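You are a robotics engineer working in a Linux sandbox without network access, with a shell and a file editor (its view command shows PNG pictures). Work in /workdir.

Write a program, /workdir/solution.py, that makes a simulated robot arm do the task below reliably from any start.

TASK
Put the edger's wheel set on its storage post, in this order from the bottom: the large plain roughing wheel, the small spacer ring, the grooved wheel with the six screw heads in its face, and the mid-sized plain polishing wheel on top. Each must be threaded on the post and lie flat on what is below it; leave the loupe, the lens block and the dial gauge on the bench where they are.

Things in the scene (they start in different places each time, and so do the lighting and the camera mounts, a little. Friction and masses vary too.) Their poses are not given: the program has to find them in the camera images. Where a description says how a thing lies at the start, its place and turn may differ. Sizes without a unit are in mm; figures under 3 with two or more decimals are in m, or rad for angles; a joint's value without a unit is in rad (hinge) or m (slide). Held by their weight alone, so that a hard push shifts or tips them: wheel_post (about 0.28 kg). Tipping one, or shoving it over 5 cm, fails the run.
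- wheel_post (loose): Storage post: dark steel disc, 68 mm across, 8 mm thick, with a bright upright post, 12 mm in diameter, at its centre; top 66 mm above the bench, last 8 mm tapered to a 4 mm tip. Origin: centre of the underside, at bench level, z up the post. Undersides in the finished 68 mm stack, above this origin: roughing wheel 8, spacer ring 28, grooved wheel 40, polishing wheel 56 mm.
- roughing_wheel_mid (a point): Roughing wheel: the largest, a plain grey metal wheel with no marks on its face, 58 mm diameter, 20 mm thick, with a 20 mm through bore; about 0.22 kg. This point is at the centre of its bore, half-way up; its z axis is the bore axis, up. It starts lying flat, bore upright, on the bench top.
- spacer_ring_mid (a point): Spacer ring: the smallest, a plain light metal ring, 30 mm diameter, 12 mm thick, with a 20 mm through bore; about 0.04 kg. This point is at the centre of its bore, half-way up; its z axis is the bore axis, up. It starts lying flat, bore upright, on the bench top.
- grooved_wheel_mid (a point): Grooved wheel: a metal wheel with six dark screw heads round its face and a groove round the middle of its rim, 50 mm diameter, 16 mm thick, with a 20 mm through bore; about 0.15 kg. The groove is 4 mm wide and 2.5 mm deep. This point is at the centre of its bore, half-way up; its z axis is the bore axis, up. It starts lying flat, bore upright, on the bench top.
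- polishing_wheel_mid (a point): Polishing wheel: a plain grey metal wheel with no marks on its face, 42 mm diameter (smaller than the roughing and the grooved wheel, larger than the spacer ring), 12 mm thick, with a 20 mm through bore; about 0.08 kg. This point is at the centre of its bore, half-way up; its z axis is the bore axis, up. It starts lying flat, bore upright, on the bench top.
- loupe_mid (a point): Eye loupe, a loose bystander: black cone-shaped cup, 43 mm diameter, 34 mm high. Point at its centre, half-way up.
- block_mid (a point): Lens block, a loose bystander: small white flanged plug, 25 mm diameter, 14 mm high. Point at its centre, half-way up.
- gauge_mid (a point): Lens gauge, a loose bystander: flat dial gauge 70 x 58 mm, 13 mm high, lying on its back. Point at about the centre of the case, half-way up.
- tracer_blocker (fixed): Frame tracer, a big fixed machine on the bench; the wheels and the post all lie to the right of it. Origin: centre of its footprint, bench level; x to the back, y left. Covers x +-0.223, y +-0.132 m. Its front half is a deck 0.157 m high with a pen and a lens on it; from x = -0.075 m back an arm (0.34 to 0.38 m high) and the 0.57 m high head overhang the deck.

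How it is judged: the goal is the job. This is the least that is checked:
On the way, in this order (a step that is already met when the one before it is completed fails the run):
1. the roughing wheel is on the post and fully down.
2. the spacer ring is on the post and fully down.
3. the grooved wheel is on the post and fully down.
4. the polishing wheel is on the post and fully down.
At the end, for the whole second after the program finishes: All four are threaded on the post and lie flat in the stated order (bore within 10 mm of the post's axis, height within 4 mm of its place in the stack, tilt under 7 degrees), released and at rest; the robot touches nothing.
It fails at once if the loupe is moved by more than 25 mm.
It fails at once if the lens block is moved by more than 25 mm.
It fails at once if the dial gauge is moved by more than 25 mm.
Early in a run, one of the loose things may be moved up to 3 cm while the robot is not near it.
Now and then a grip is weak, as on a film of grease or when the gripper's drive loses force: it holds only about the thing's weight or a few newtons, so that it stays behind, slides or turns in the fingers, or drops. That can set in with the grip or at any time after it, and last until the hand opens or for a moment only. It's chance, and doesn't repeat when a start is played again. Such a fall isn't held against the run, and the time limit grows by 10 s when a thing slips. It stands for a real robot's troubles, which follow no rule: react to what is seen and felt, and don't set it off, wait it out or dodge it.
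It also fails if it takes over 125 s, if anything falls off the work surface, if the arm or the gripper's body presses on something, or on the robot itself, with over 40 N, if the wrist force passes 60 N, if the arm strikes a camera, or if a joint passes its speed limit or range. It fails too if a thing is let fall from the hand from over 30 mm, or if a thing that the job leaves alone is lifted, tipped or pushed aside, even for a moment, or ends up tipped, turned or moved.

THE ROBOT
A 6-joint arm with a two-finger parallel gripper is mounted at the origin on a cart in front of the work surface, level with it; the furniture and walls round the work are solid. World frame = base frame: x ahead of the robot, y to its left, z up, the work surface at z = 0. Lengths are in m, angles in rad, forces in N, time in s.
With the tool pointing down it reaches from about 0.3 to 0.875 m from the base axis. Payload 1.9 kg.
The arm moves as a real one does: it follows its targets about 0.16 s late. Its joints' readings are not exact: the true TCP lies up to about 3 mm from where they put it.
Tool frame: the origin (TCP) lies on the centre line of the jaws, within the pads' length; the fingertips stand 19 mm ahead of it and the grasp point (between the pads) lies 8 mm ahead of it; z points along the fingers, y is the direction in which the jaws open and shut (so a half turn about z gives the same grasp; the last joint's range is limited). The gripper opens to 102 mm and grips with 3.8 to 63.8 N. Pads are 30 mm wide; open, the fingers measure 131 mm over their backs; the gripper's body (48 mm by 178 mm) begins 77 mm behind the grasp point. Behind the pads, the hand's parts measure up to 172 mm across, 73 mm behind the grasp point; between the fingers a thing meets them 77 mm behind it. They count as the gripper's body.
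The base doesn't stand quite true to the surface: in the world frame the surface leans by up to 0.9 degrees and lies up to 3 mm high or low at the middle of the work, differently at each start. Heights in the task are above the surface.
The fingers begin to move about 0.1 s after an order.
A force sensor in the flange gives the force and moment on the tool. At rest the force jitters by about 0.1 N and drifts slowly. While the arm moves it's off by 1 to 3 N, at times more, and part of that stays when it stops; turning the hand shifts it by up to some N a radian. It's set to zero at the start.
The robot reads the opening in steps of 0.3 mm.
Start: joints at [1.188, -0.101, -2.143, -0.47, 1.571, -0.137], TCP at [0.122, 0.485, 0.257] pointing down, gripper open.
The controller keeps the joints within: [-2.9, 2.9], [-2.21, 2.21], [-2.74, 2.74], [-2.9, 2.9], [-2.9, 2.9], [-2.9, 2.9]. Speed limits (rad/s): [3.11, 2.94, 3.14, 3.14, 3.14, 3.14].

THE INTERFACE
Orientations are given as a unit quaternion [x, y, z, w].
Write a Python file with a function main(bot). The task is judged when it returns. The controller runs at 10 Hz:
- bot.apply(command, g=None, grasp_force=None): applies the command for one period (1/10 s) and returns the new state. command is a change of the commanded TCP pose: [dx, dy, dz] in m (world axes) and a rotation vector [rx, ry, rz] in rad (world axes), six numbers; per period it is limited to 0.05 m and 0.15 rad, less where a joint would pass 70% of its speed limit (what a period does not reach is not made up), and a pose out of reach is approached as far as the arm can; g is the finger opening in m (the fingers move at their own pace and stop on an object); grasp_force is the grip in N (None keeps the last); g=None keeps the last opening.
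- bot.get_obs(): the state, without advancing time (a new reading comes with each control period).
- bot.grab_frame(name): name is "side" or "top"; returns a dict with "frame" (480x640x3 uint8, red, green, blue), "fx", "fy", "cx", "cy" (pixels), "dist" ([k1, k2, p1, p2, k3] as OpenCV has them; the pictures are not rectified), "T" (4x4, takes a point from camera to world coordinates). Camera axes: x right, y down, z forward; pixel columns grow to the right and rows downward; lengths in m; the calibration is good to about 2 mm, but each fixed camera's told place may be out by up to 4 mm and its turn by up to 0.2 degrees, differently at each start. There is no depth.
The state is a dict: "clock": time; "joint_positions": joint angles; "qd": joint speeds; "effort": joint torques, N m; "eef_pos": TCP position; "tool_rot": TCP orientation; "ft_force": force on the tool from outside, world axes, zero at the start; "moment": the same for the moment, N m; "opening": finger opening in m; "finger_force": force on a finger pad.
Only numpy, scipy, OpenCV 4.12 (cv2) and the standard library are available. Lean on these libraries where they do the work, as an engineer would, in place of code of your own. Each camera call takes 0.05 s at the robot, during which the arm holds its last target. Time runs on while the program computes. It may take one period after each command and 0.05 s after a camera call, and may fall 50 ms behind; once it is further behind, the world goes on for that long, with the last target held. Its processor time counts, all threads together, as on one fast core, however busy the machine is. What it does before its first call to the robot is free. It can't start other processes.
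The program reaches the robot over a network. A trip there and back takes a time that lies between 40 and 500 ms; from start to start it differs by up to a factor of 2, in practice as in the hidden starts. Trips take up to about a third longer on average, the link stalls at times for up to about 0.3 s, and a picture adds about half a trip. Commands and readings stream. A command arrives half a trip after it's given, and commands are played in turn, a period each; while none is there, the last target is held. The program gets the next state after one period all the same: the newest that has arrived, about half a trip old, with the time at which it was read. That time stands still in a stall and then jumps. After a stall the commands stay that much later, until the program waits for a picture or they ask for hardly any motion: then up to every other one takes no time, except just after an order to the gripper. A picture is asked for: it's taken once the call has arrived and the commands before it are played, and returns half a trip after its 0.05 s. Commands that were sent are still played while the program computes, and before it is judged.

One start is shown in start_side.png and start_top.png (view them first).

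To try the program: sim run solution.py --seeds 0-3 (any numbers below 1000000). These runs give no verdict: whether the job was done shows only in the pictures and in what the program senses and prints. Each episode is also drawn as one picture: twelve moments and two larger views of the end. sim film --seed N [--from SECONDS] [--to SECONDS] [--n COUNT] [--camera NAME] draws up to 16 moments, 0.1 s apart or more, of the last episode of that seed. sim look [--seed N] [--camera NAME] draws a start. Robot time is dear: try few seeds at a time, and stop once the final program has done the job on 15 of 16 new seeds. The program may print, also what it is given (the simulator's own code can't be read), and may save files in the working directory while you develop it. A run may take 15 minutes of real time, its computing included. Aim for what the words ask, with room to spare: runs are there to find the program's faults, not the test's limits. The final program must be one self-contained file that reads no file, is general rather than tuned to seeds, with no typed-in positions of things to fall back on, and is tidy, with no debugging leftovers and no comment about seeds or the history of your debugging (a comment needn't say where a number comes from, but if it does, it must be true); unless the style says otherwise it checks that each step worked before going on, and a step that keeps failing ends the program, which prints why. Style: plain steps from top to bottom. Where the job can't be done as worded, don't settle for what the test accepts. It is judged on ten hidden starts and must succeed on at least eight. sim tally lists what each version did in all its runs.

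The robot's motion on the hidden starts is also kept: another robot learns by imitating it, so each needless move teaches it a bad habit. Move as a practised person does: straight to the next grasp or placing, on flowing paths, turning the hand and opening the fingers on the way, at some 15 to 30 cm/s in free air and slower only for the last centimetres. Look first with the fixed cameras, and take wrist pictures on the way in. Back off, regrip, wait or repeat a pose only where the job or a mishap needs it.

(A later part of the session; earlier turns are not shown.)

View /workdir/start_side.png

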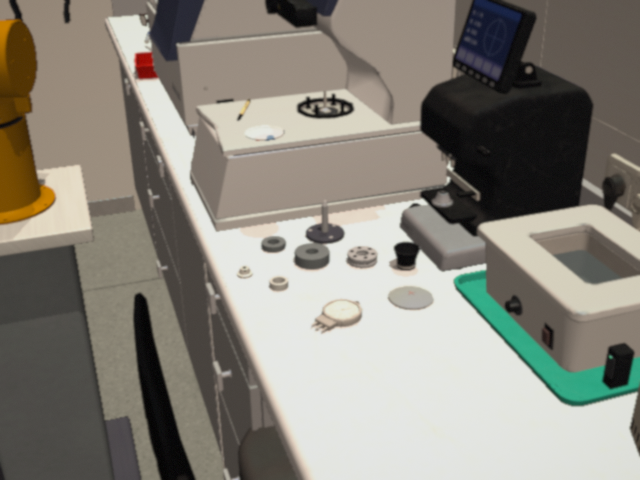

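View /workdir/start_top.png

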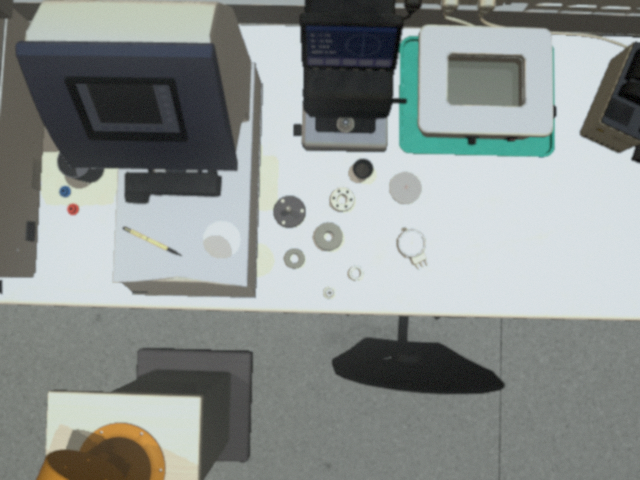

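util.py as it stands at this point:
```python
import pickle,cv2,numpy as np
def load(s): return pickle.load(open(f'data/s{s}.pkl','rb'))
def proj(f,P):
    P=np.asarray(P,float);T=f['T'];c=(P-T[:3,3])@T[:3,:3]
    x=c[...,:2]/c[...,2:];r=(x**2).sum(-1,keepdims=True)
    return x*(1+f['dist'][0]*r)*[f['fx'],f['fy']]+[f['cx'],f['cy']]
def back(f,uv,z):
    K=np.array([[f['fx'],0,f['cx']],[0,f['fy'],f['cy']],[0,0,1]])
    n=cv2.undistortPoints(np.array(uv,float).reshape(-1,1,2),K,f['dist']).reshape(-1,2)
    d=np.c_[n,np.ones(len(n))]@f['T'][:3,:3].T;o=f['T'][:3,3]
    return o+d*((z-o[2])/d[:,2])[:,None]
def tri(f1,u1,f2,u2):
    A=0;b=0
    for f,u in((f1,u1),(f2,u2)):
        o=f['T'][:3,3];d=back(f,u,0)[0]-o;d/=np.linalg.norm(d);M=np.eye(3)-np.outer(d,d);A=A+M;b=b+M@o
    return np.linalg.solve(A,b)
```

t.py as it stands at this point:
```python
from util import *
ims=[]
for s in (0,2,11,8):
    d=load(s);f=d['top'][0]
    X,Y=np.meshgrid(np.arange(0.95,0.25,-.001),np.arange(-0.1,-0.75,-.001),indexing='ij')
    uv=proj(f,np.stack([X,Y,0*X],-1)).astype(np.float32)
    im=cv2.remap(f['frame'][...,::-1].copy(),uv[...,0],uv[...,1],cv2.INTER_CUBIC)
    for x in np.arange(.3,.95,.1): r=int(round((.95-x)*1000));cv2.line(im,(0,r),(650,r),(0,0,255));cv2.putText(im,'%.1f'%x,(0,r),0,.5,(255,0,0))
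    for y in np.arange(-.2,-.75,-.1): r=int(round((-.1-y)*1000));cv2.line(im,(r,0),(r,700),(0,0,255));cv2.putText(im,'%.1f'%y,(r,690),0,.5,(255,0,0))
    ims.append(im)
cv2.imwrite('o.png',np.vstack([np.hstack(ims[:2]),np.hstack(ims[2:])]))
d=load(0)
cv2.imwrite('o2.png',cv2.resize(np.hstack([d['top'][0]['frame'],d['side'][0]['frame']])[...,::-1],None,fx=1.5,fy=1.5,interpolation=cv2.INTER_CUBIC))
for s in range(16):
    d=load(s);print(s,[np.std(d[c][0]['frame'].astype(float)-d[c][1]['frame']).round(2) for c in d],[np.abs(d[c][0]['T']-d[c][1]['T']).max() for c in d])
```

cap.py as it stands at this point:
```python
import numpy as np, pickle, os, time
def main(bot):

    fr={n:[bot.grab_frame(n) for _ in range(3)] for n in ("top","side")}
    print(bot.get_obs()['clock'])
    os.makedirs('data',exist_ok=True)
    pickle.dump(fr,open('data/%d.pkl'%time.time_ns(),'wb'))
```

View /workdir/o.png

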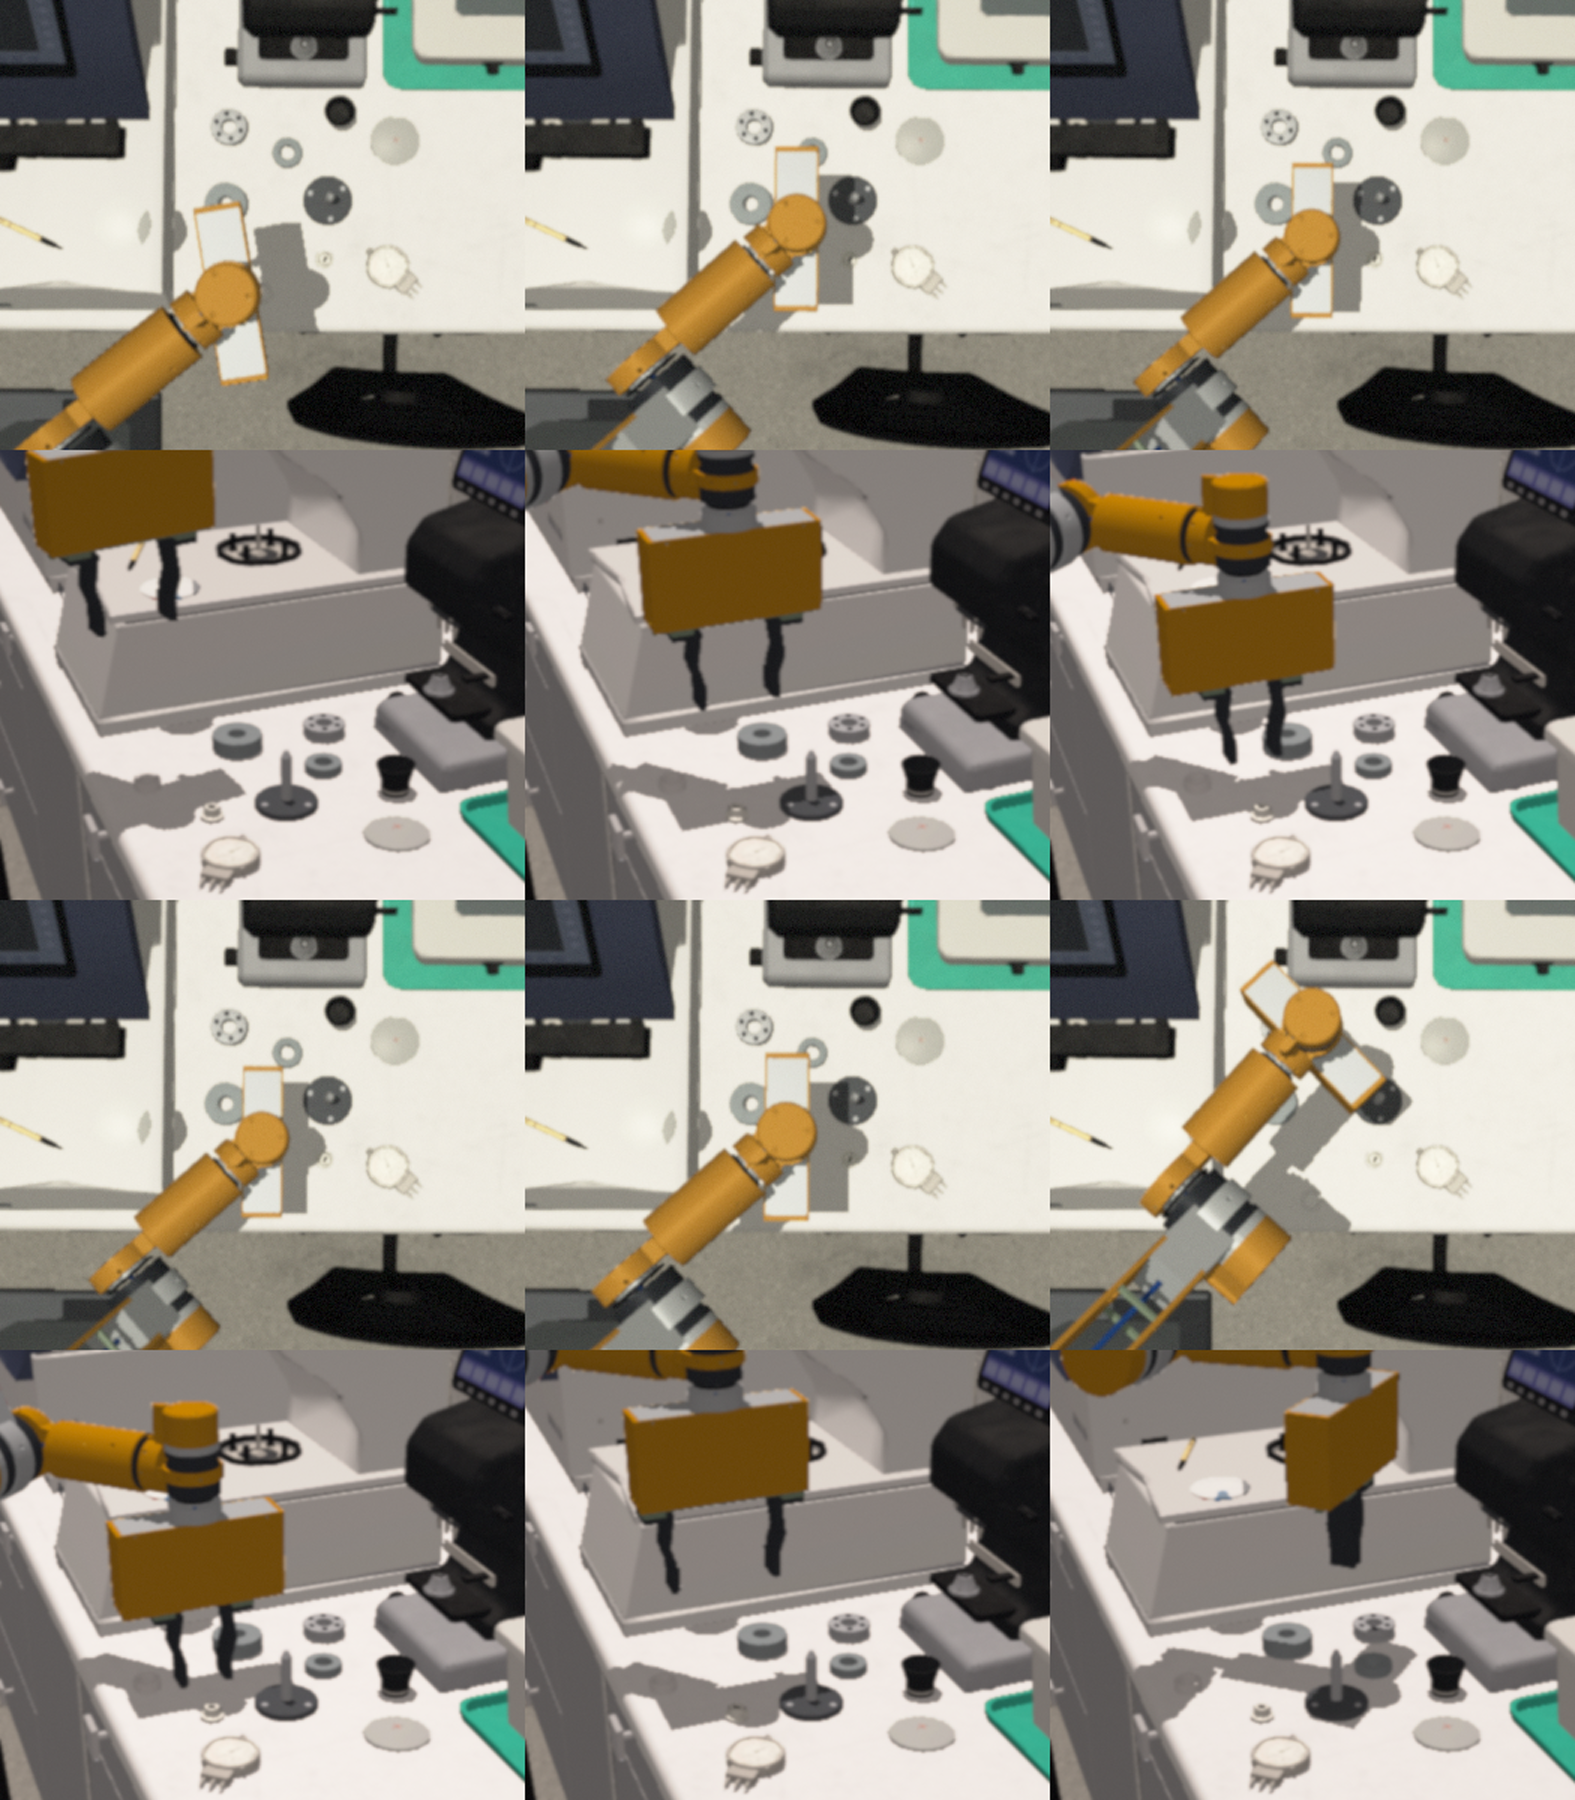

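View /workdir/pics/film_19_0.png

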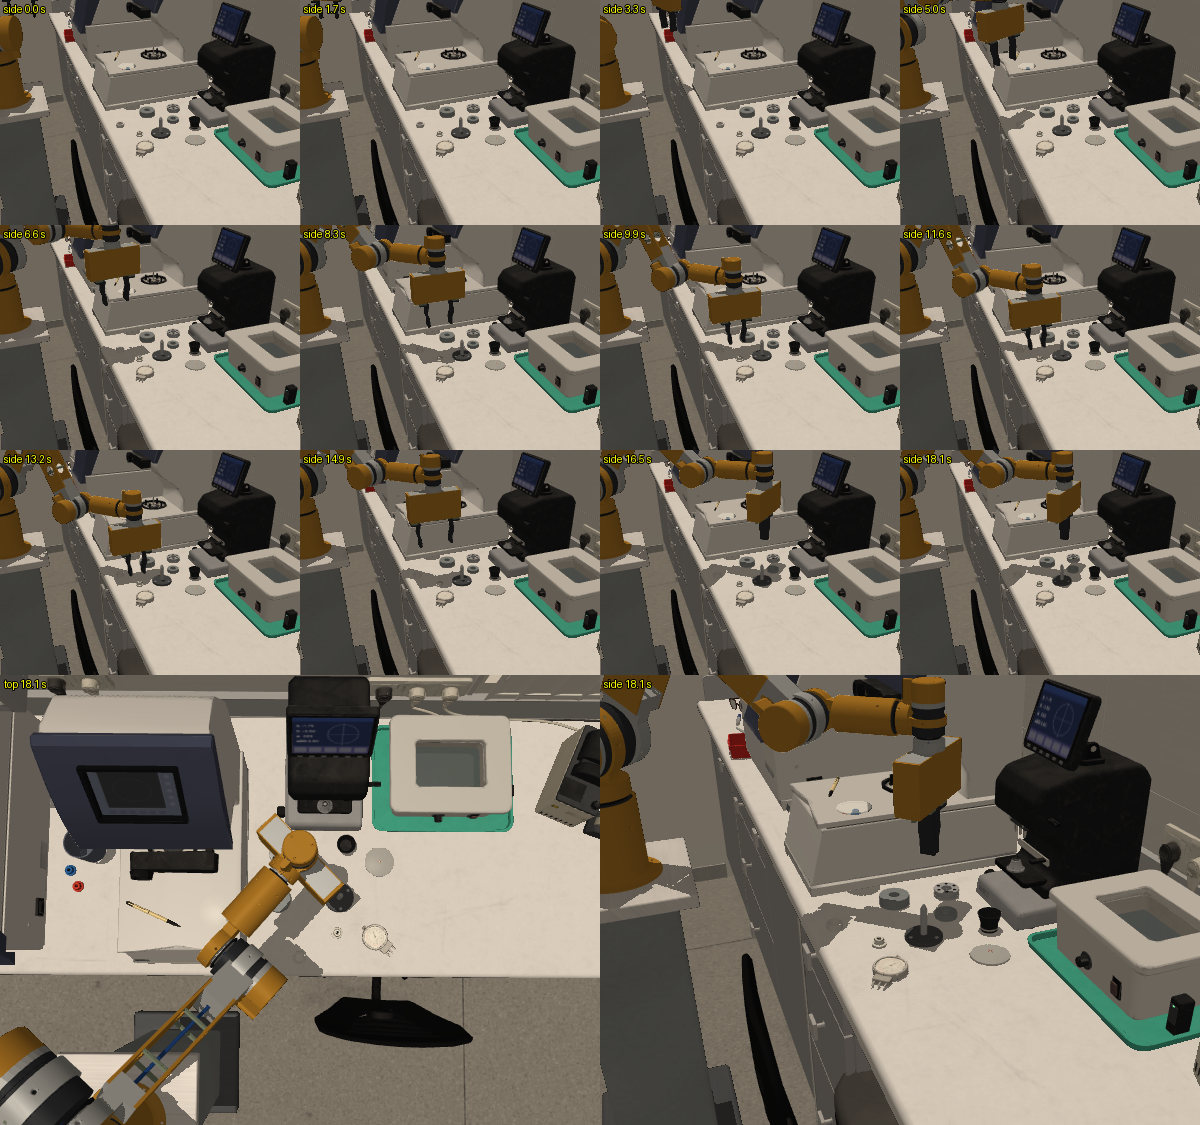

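```bash
cd /workdir; cat > t.py <<'E'
from util import *
def crop(f,box,k):
    im=cv2.resize(f['frame'][box[1]:box[3],box[0]:box[2],::-1],None,fx=k,fy=k,interpolation=cv2.INTER_CUBIC)
    im=(255*(im/255.)**.55).astype(np.uint8)
    for u in range(box[0]//20*20+20,box[2],20):
        x=int((u-box[0]+.5)*k);cv2.line(im,(x,0),(x,8),(0,0,255));cv2.putText(im,str(u),(x-12,20),0,.4,(0,0,255))
    for v in range(box[1]//20*20+20,box[3],20):
        y=int((v-box[1]+.5)*k);cv2.line(im,(0,y),(8,y),(0,0,255));cv2.putText(im,str(v),(10,y+4),0,.4,(0,0,255))
        for u in range(box[0]//20*20+20,box[2],20): cv2.circle(im,(int((u-box[0]+.5)*k),y),1,(0,0,255),-1)
    return im
if __name__=='__main__':
  for s in range(16): print(s,proj(load(s)['side'][0],[.52,-.25,.36]))
  d=load(0)
  cv2.imwrite('o.png',np.hstack([crop(d['top'][0],(140,20,420,300),3),crop(d['side'][0],(180,0,600,280),3)]))
  log,pics=pickle.load(open('probe.pkl','rb'))
  p=pics[3];print(p[2]['eef_pos'])
  cv2.imwrite('o2.png',np.hstack([crop(p[0],(210,180,390,380),5),crop(p[1],(140,40,360,240),5)]))
E
python3 t.py
```

View /workdir/o.png

View /workdir/o2.png

```text
0 [297.00698981  17.92119734]
1 [296.88783802   2.65767057]
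2 [295.40961878  31.59920654]
3 [308.24452386  13.02455001]
4 [294.94713078  22.71212908]
5 [306.75999188  20.57770561]
6 [303.55322155  22.39193825]
7 [309.9873138   22.40832416]
8 [283.24863842   7.31005999]
9 [300.78778726  20.61911731]
10 [313.34281785  21.01703573]
11 [313.14531909  29.75721424]
12 [301.08985704  28.03122401]
13 [287.30217857  29.26647873]
14 [304.21094369  11.28766636]
15 [289.97935663  26.47872719]
[ 0.44018461 -0.38999636  0.05052561]
```

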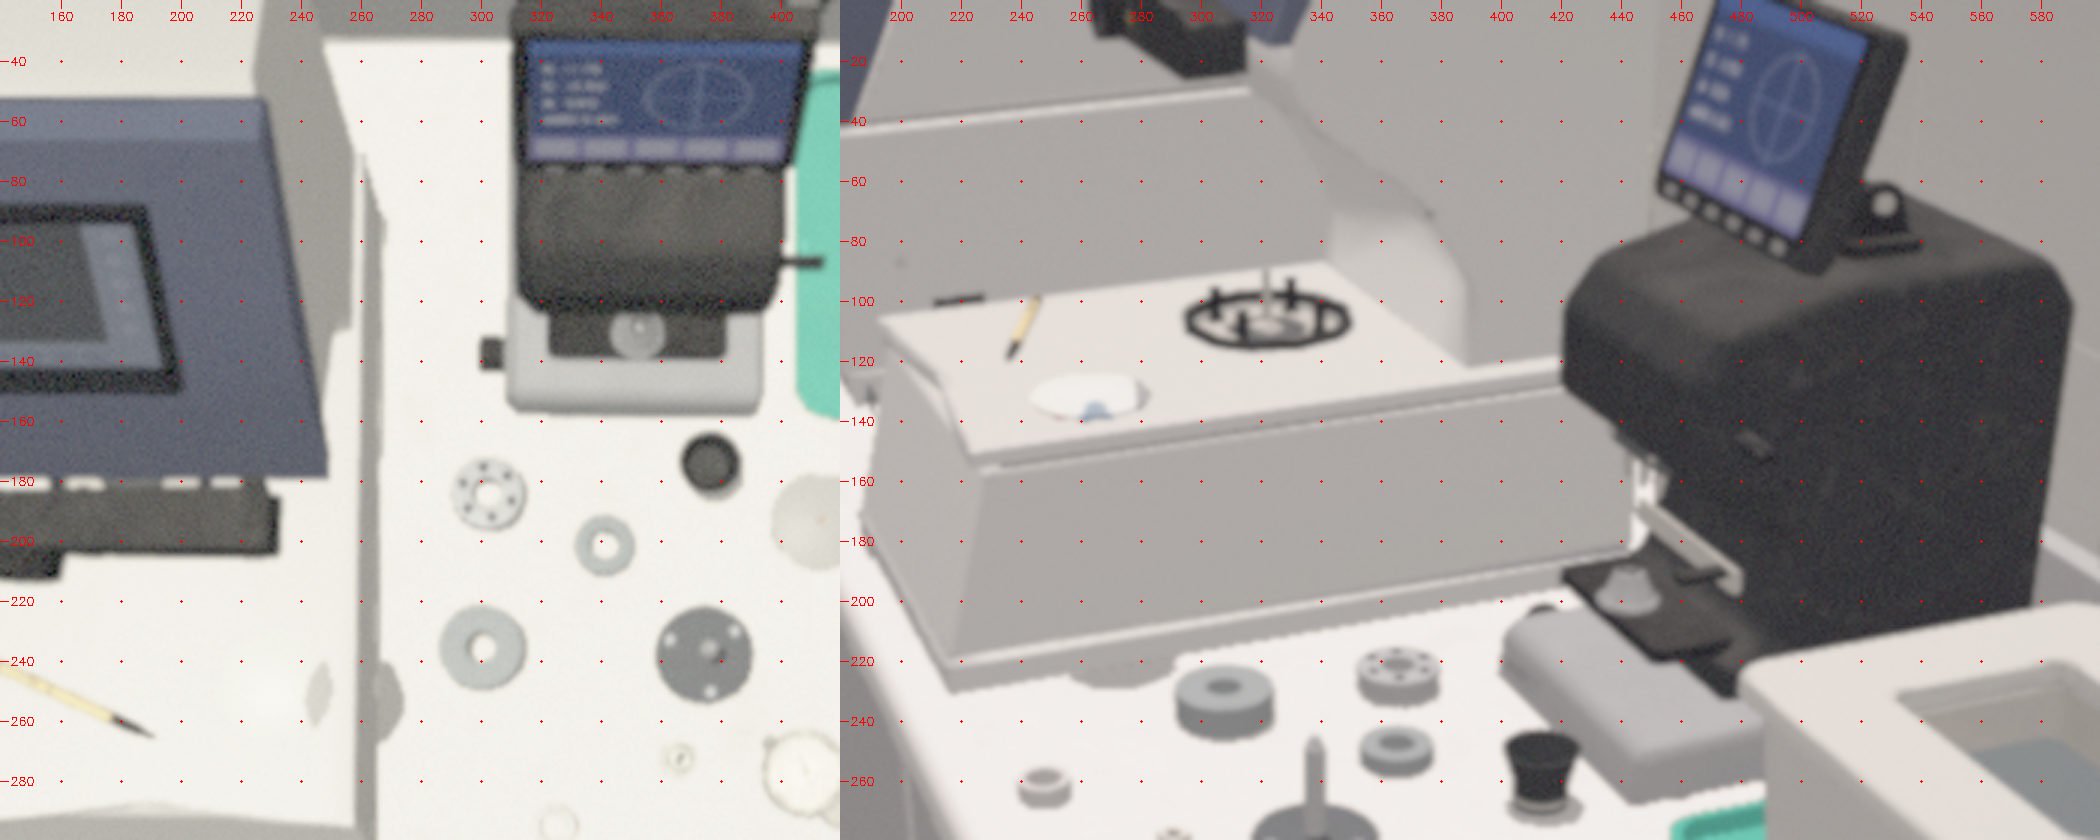

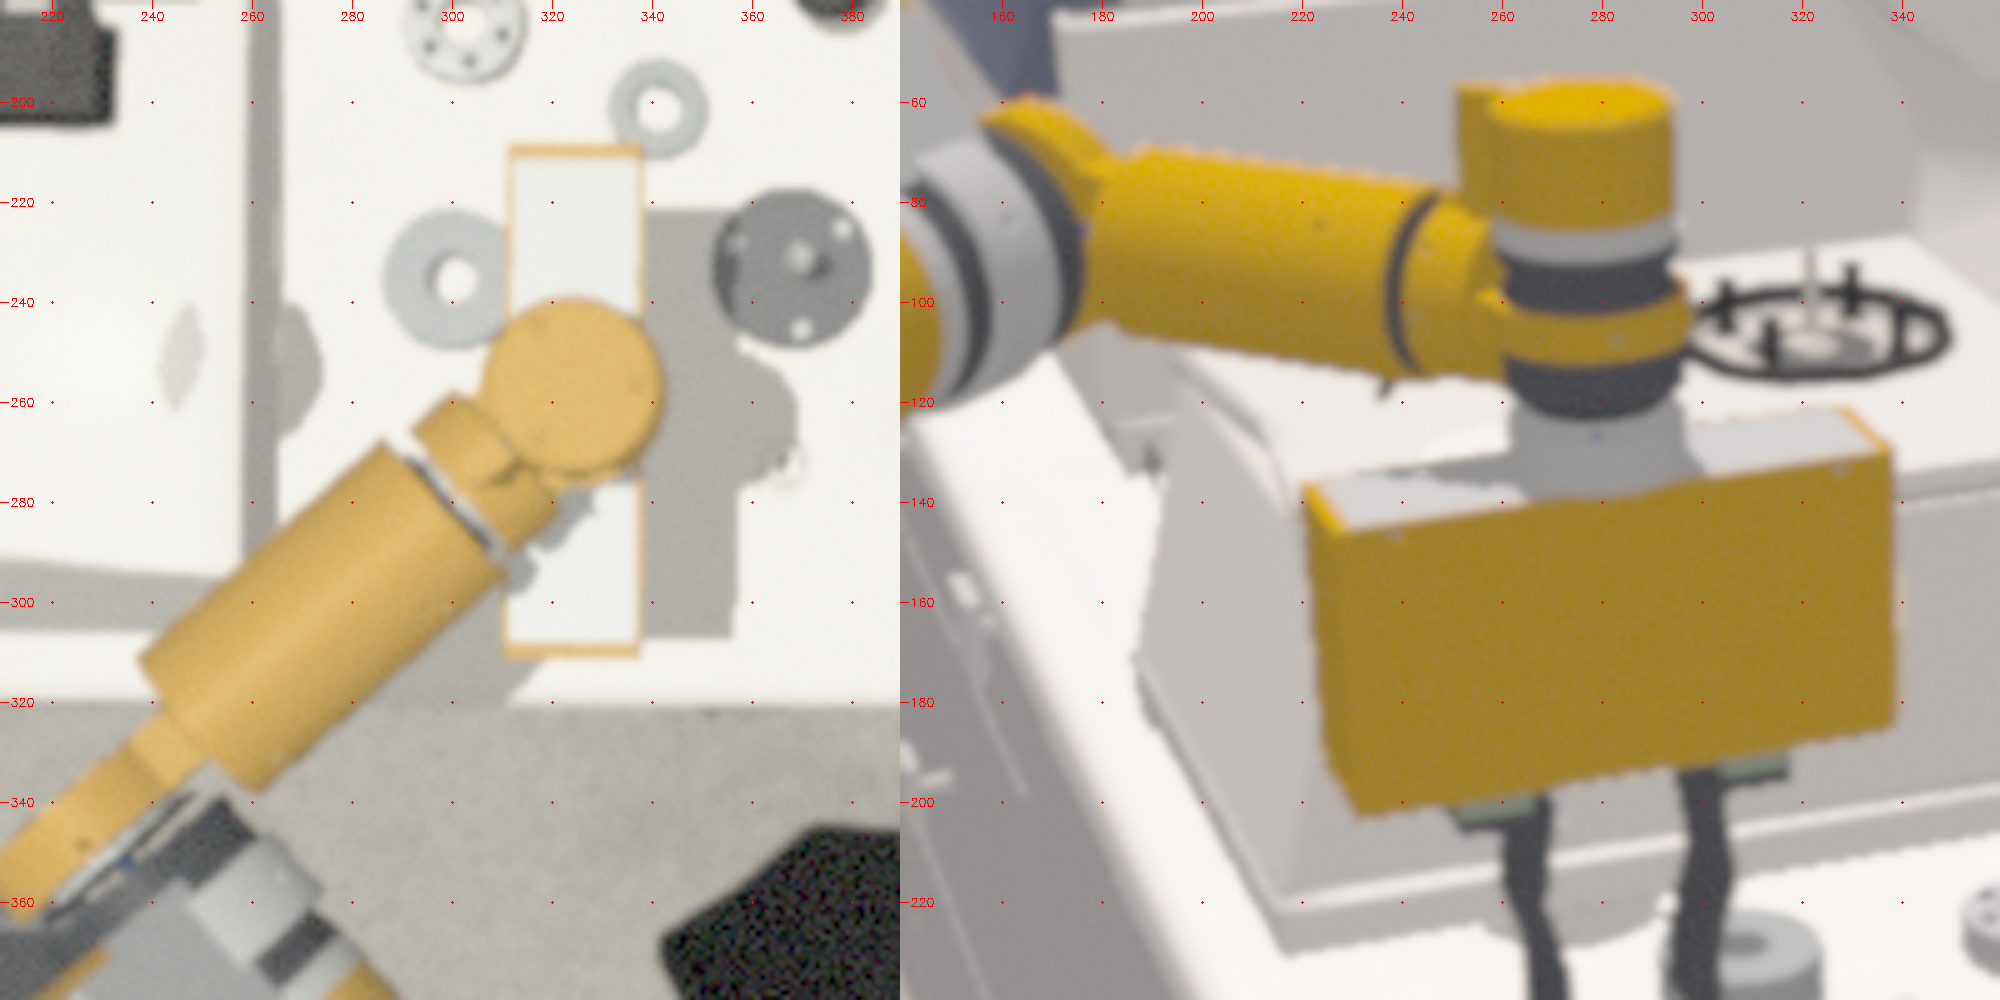

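```bash
cd /workdir; cat > t2.py <<'E'
from util import *
np.set_printoptions(precision=4,suppress=True)
d=load(0);t,s=d['top'][0],d['side'][0]
for n,a,b in [('tracer arm',(232,204),(294,26)),('arm back',(232,185),(315,23)),('head',(248,178),(318,14)),('deck',(258,295),(224,153)),('tracer foot',(265,305),(216,230)),('lm head L',(313,120),(421,103)),('lm head L low',(314,122),(421,127)),('lm head R',(398,120),(470,125)),('lm base',(391,154),(444,250)),('screen L',(313,74),(452,62)),
 ('body a',(337.7,310.8),(227.5,146)),('body b',(338,208.3),(338,129)),('body c',(310.3,310.8),(220,136)),('cap',(324,256.5),(275.5,60)),('link',(300,280),(243,96)),('link2',(250,323),(185,87))]:
    p=tri(t,a,s,b);print(n,p,proj(t,p)-a,proj(s,p)-b)
p=tri(t,(337.7,310.8),s,(227.5,146))
for z in (.11,.12,.13): print(z,proj(s,[p[0],p[1],z]))
for sd in range(16):
    f=load(sd)['top'][0];g=f['frame'].mean(2).astype(np.float32)
    def prof(P): uv=proj(f,P).astype(np.float32);return cv2.remap(g,uv[None,:,0].copy(),uv[None,:,1].copy(),1)[0]
    ys=np.arange(-.29,-.24,.0005);a=prof(np.c_[0*ys+.55,ys,0*ys]);xs=np.arange(.645,.69,.0005);b=prof(np.c_[xs,0*xs-.4,0*xs])
    xe=np.arange(.30,.36,.0005);c=prof(np.c_[xe,0*xe-.6,0*xe])
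    print(sd,'%.3f %.3f %.3f'%(ys[np.argmin(np.diff(a))],xs[np.argmin(np.diff(b))],xe[np.argmax(np.diff(c))]))
E
python3 t2.py
```

```text
tracer arm [ 0.52   -0.2447  0.3462] [-0.6925  2.2782] [ 2.2384 -0.2651]
arm back [ 0.5528 -0.2453  0.3477] [-0.0644  0.2001] [ 0.1962 -0.027 ]
head [ 0.555 -0.271  0.368] [-1.1713  3.6498] [ 3.5763 -0.5551]
deck [ 0.3804 -0.2667  0.1525] [-0.2104  0.8592] [ 0.9655 -0.0347]
tracer foot [ 0.3576 -0.2658  0.0122] [-0.3766  1.6095] [ 1.9295 -0.0757]
lm head L [ 0.6886 -0.368   0.2292] [ 0.2412 -0.6047] [-0.6805  0.1533]
lm head L low [ 0.6932 -0.3678  0.1877] [-0.3162  0.8045] [ 0.9226 -0.2043]
lm head R [ 0.6901 -0.5173  0.2391] [ 1.242  -2.6937] [-3.3915  0.8526]
lm base [ 0.6652 -0.5206  0.0384] [-0.5049  1.2326] [ 1.6877 -0.3369]
screen L [ 0.7464 -0.3676  0.292 ] [-0.6818  1.6212] [ 1.7379 -0.4883]
body a [ 0.3546 -0.4113  0.2202] [-0.1865  0.7913] [ 0.9466 -0.0362]
body b [ 0.5305 -0.4109  0.2217] [-0.4743  1.4248] [ 1.6803 -0.246 ]
body c [ 0.3546 -0.3643  0.2198] [-0.1657  0.7081] [ 0.8201 -0.0247]
cap [ 0.4415 -0.3881  0.3335] [-0.3287  1.1507] [ 1.2647 -0.1123]
link [ 0.4027 -0.3475  0.2721] [-0.7719  3.0363] [ 3.3664 -0.1977]
link2 [ 0.3307 -0.266   0.2723] [-0.8208  3.8217] [4.0353 0.0016]
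0.11 [233.4975 213.297 ]
0.12 [233.0537 207.4085]
0.13 [232.6071 201.4769]
0 -0.267 0.665 0.328
1 -0.262 0.659 0.324
2 -0.267 0.665 0.330
3 -0.268 0.664 0.328
4 -0.267 0.658 0.322
5 -0.265 0.661 0.325
6 -0.268 0.665 0.329
7 -0.266 0.665 0.330
8 -0.267 0.663 0.326
9 -0.266 0.668 0.331
10 -0.265 0.663 0.326
11 -0.265 0.657 0.322
12 -0.264 0.665 0.327
13 -0.266 0.664 0.329
14 -0.262 0.661 0.325
15 -0.265 0.663 0.325
```

```bash
cd /workdir; cat > t2.py <<'E'
from util import *
from scipy.spatial.transform import Rotation as R
log,pics=pickle.load(open('probe.pkl','rb'))
ims=[]
for k in (2,4,7):
    p=pics[k];o=p[2];M=R.from_quat(o['tool_rot']).as_matrix();row=[]
    for f in p[:2]:
        c=proj(f,o['eef_pos']+[0,0,.08]).astype(int)-75
        im=cv2.resize(f['frame'][c[1]:c[1]+150,c[0]:c[0]+150,::-1],None,fx=5,fy=5,interpolation=cv2.INTER_CUBIC)
        g=o['opening']/2
        for P in [[a*.024,b*.089,z] for a in(-1,1) for b in(-1,1) for z in(-.069,-.17)]+[[a*.015,b*g,.019] for a in(-1,1) for b in(-1,1)]:
            u=(proj(f,o['eef_pos']+M@P)-c+.5)*5;cv2.circle(im,tuple(u.astype(int)),2,(255,0,255),-1)
        row.append(im)
    ims.append(np.vstack(row))
cv2.imwrite('o.png',np.hstack(ims))
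E
python3 t2.py; sed -i 's/range(3)/range(1)/' cap.py; for s in $(seq 16 39); do sim run cap.py --seeds $s >/dev/null; mv data/17*.pkl data/s$s.pkl; done; ls data | wc -l
```

View /workdir/o.png

```text
40
```

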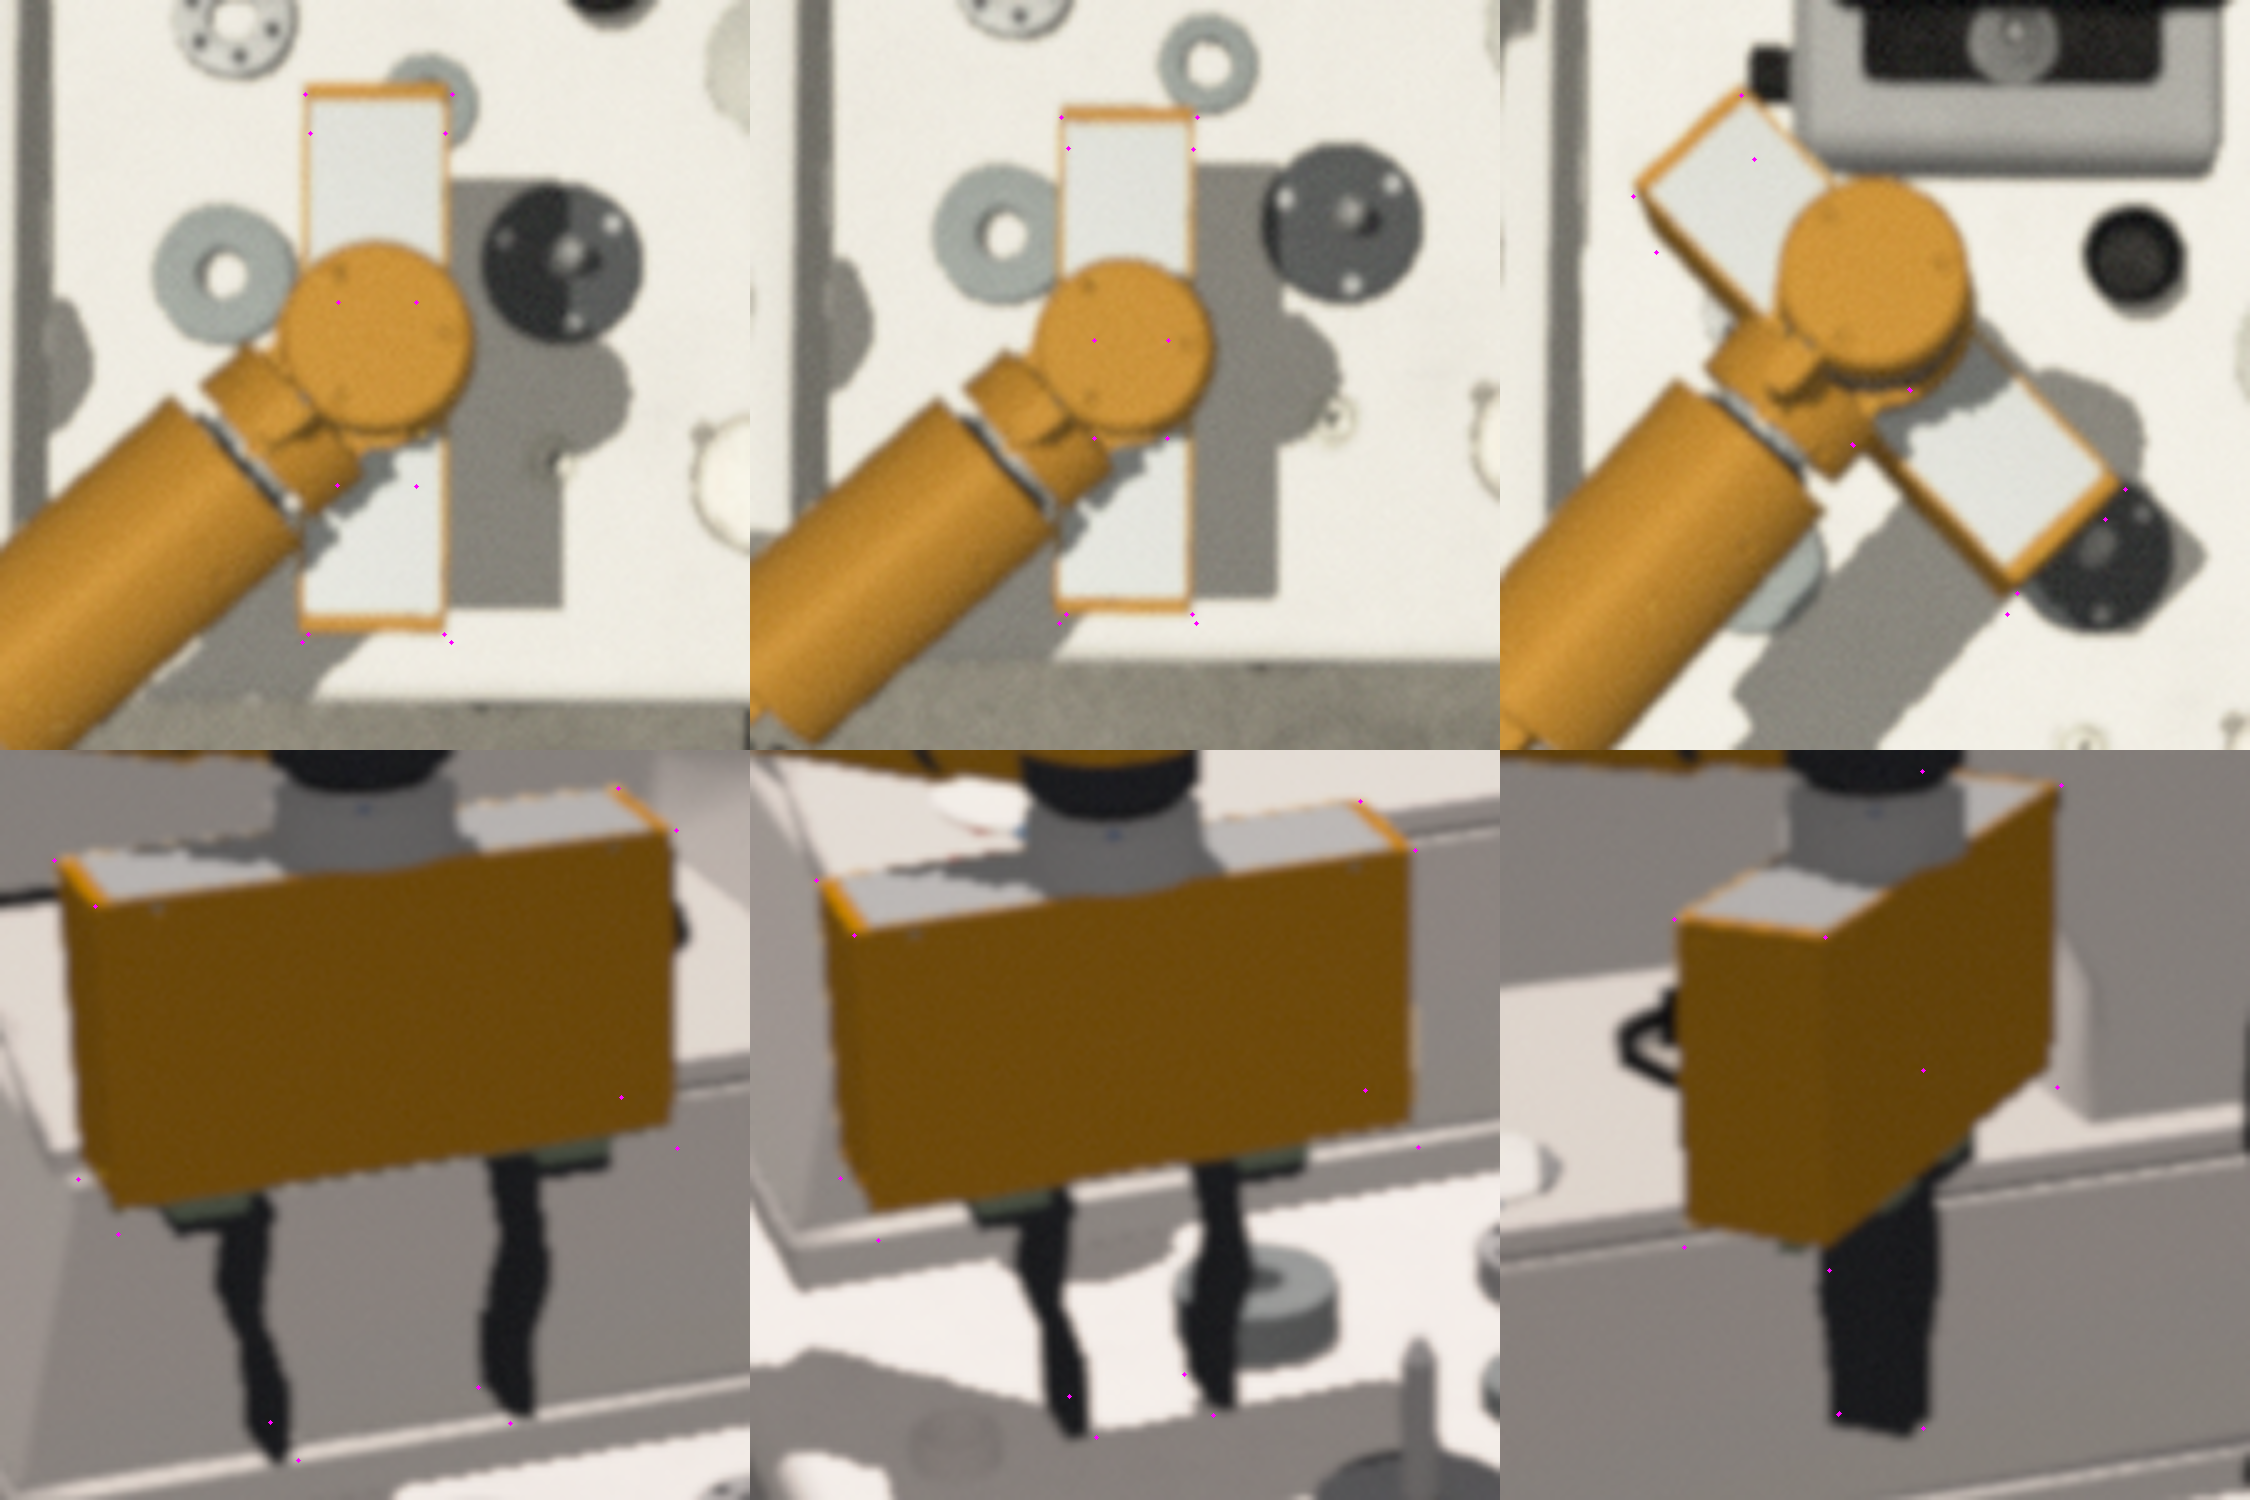

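```bash
cd /workdir; cat > vis.py <<'E'
import itertools
from collections import namedtuple

import cv2
import numpy as np
from scipy.interpolate import make_interp_spline
from scipy.ndimage import maximum_filter
from scipy.optimize import least_squares, linear_sum_assignment
from scipy.spatial.transform import Rotation

cv2.setNumThreads(1)

# ---------------------------------------------------------------- the things

# Round things: radius at the top, radius at the foot, height, bore radius.
Shape = namedtuple("Shape", "radius foot height bore")
SHAPES = {
    "post": Shape(0.034, 0.034, 0.008, 0.0),
    "roughing wheel": Shape(0.029, 0.029, 0.020, 0.010),
    "spacer ring": Shape(0.015, 0.015, 0.012, 0.010),
    "grooved wheel": Shape(0.025, 0.025, 0.016, 0.010),
    "polishing wheel": Shape(0.021, 0.021, 0.012, 0.010),
    "loupe": Shape(0.0215, 0.014, 0.034, 0.0),
    "lens block": Shape(0.0125, 0.0125, 0.003, 0.0),
    "dial gauge": Shape(0.028, 0.028, 0.012, 0.0),
}
POST_RADIUS, POST_TOP = 0.006, 0.066
BENCH = np.array([[0.325, -0.66], [0.665, -0.27]])  # free bench: lowest and highest (x, y)
UP = np.array([0.0, 0.0, 1.0])

# -------------------------------------------------------------------- seeing


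def edge_field(image, floor):
    """Gradient of an image, scaled by the local contrast so that shade matters little."""
    gradient = np.dstack([cv2.Scharr(image, cv2.CV_32F, 1, 0), cv2.Scharr(image, cv2.CV_32F, 0, 1)]) / 32
    power = cv2.GaussianBlur(gradient[..., 0] ** 2 + gradient[..., 1] ** 2, (0, 0), 2.5)
    return gradient / np.sqrt(power + floor ** 2)[..., None]


class View:
    """One picture and the camera that took it."""

    def __init__(self, shot):
        self.rgb = shot["frame"].astype(np.float32)
        self.focal = np.array([shot["fx"], shot["fy"]])
        self.centre = np.array([shot["cx"], shot["cy"]])
        self.dist = np.asarray(shot["dist"], float)
        self.axes, self.origin = shot["T"][:3, :3], shot["T"][:3, 3]
        self.overhead = self.axes[2, 2] < -0.9
        grey = cv2.cvtColor(self.rgb, cv2.COLOR_RGB2GRAY)
        self.edges = edge_field(np.log(grey + 20), 0.008)

    def project(self, points):
        local = (np.asarray(points) - self.origin) @ self.axes
        xy = local[..., :2] / local[..., 2:]
        r2 = xy[..., :1] ** 2 + xy[..., 1:] ** 2
        k1, k2, _, _, k3 = self.dist
        return xy * (1 + r2 * (k1 + r2 * (k2 + r2 * k3))) * self.focal + self.centre

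    def outline(self, name, place):
        """Visible edges of a thing: points about its foot, outward normals in the picture, and
        whether the picture is sure to brighten along the normal."""
        shape = SHAPES[name]
        towards = np.arctan2(*(self.origin - place)[1::-1])
        points, tangents, sure = [], [], []

        def arc(radius, z, start, count, signed):
            a = towards + start + np.pi * (np.arange(count) + 0.5) / count
            points.extend(np.c_[radius * np.cos(a), radius * np.sin(a), np.full(count, z)])
            tangents.extend(np.c_[-np.sin(a), np.cos(a), np.zeros(count)])
            sure.extend([signed] * count)

        def flanks(radius, low, high, count):
            across = np.array([-np.sin(towards), np.cos(towards), 0])
            for side, z in itertools.product((1, -1), np.linspace(low, high, count)):
                points.append(side * radius * across + z * UP)
                tangents.append(side * UP)
                sure.append(True)

        near, far = -np.pi / 2, np.pi / 2
        pale = name in ("spacer ring", "grooved wheel", "lens block", "dial gauge")
        arc(shape.radius, shape.height, far, 14, not pale)
        if self.overhead:
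            arc(shape.radius, 0 if shape.foot == shape.radius else shape.height, near, 14, not pale)
        else:
            arc(shape.foot, 0, near, 14, True)
            if shape.bore or name == "dial gauge":
                arc(shape.radius, shape.height, near, 8, False)
                flanks(shape.radius, 0.3 * shape.height, 0.7 * shape.height, 2)
            if name == "post":
                flanks(POST_RADIUS, 0.028, 0.054, 5)
            if name == "lens block":
                flanks(0.007, 0.008, 0.012, 2)
                arc(0.007, 0.014, far, 6, True)
        if shape.bore:
            arc(shape.bore, shape.height, near, 6, False)
            arc(shape.bore, 0 if self.overhead else shape.height, far, 6, False)
        points = np.array(points)
        return points, self.normals(place + points, np.array(tangents)), np.array(sure)

    def normals(self, points, tangents):
        step = self.project(points + 1e-4 * tangents) - self.project(points)
        return step[:, ::-1] * [-1, 1] / np.linalg.norm(step, axis=1, keepdims=True)

    def match(self, name, places):
        """How well the picture's edges fit the thing standing at each of the places."""
        points, normals, sure = self.outline(name, places.mean(axis=0))
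        local = ((places - self.origin) @ self.axes).astype(np.float32)
        pixels = self.project(places).astype(np.float32)
        spread = (points @ self.axes).astype(np.float32)
        u, v = (pixels[:, i:i + 1] + np.float32(self.focal[i]) / local[:, 2:] *
                (spread[:, i] - local[:, i:i + 1] / local[:, 2:] * spread[:, 2]) for i in (0, 1))
        return edge_score(self.edges, u, v, normals, sure)


def edge_score(field, u, v, normals, sure, smooth=False):
    """Mean edge strength across an outline less that along it, for each row of pixels (u, v)."""
    g = cv2.remap(field, u, v, cv2.INTER_CUBIC if smooth else cv2.INTER_LINEAR)
    nx, ny = normals.T.astype(np.float32)
    across = g[..., 0] * nx + g[..., 1] * ny
    along = g[..., 0] * ny - g[..., 1] * nx
    return (np.where(sure, across, np.abs(across)) - np.abs(along)).mean(axis=1)
E
cat > t3.py <<'E'
from vis import *
from util import load
import time,sys
xs=np.arange(*BENCH[:,0],.003);ys=np.arange(*BENCH[:,1],.003)
G=np.stack([*np.meshgrid(xs,ys,indexing='ij'),np.zeros((len(xs),len(ys)))],-1)
rows=[]
for s in (0,8,11):
    d=load(s);t=time.time()
    for c in ('top','side'):
        V=View(d[c][0]);ms=[V.match(n,G.reshape(-1,3)).reshape(G.shape[:2])[::-1,::-1] for n in SHAPES]
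        print([round(float(m.max()),2) for m in ms])
        rows.append(np.hstack(ms))
    print(time.time()-t)
cv2.imwrite('o.png',cv2.resize(cv2.applyColorMap((np.clip(np.vstack(rows)/1.5,0,1)*255).astype(np.uint8),cv2.COLORMAP_TURBO),None,fx=2,fy=2,interpolation=0))
E
python3 t3.py
```

View /workdir/o.png

```text
[1.39, 1.26, 0.86, 0.82, 1.3, 1.5, 0.82, 1.11]
[1.01, 1.22, 0.86, 0.98, 1.08, 1.0, 0.79, 0.89]
0.37924885749816895
[1.44, 1.15, 0.66, 0.64, 1.47, 1.47, 0.7, 1.04]
[1.03, 1.17, 0.77, 0.93, 0.93, 1.29, 0.67, 0.95]
0.3071620464324951
[1.33, 1.1, 0.71, 0.65, 1.27, 1.33, 0.98, 1.21]
[1.14, 1.12, 0.7, 0.7, 0.92, 1.16, 0.51, 0.93]
0.2399158477783203
```

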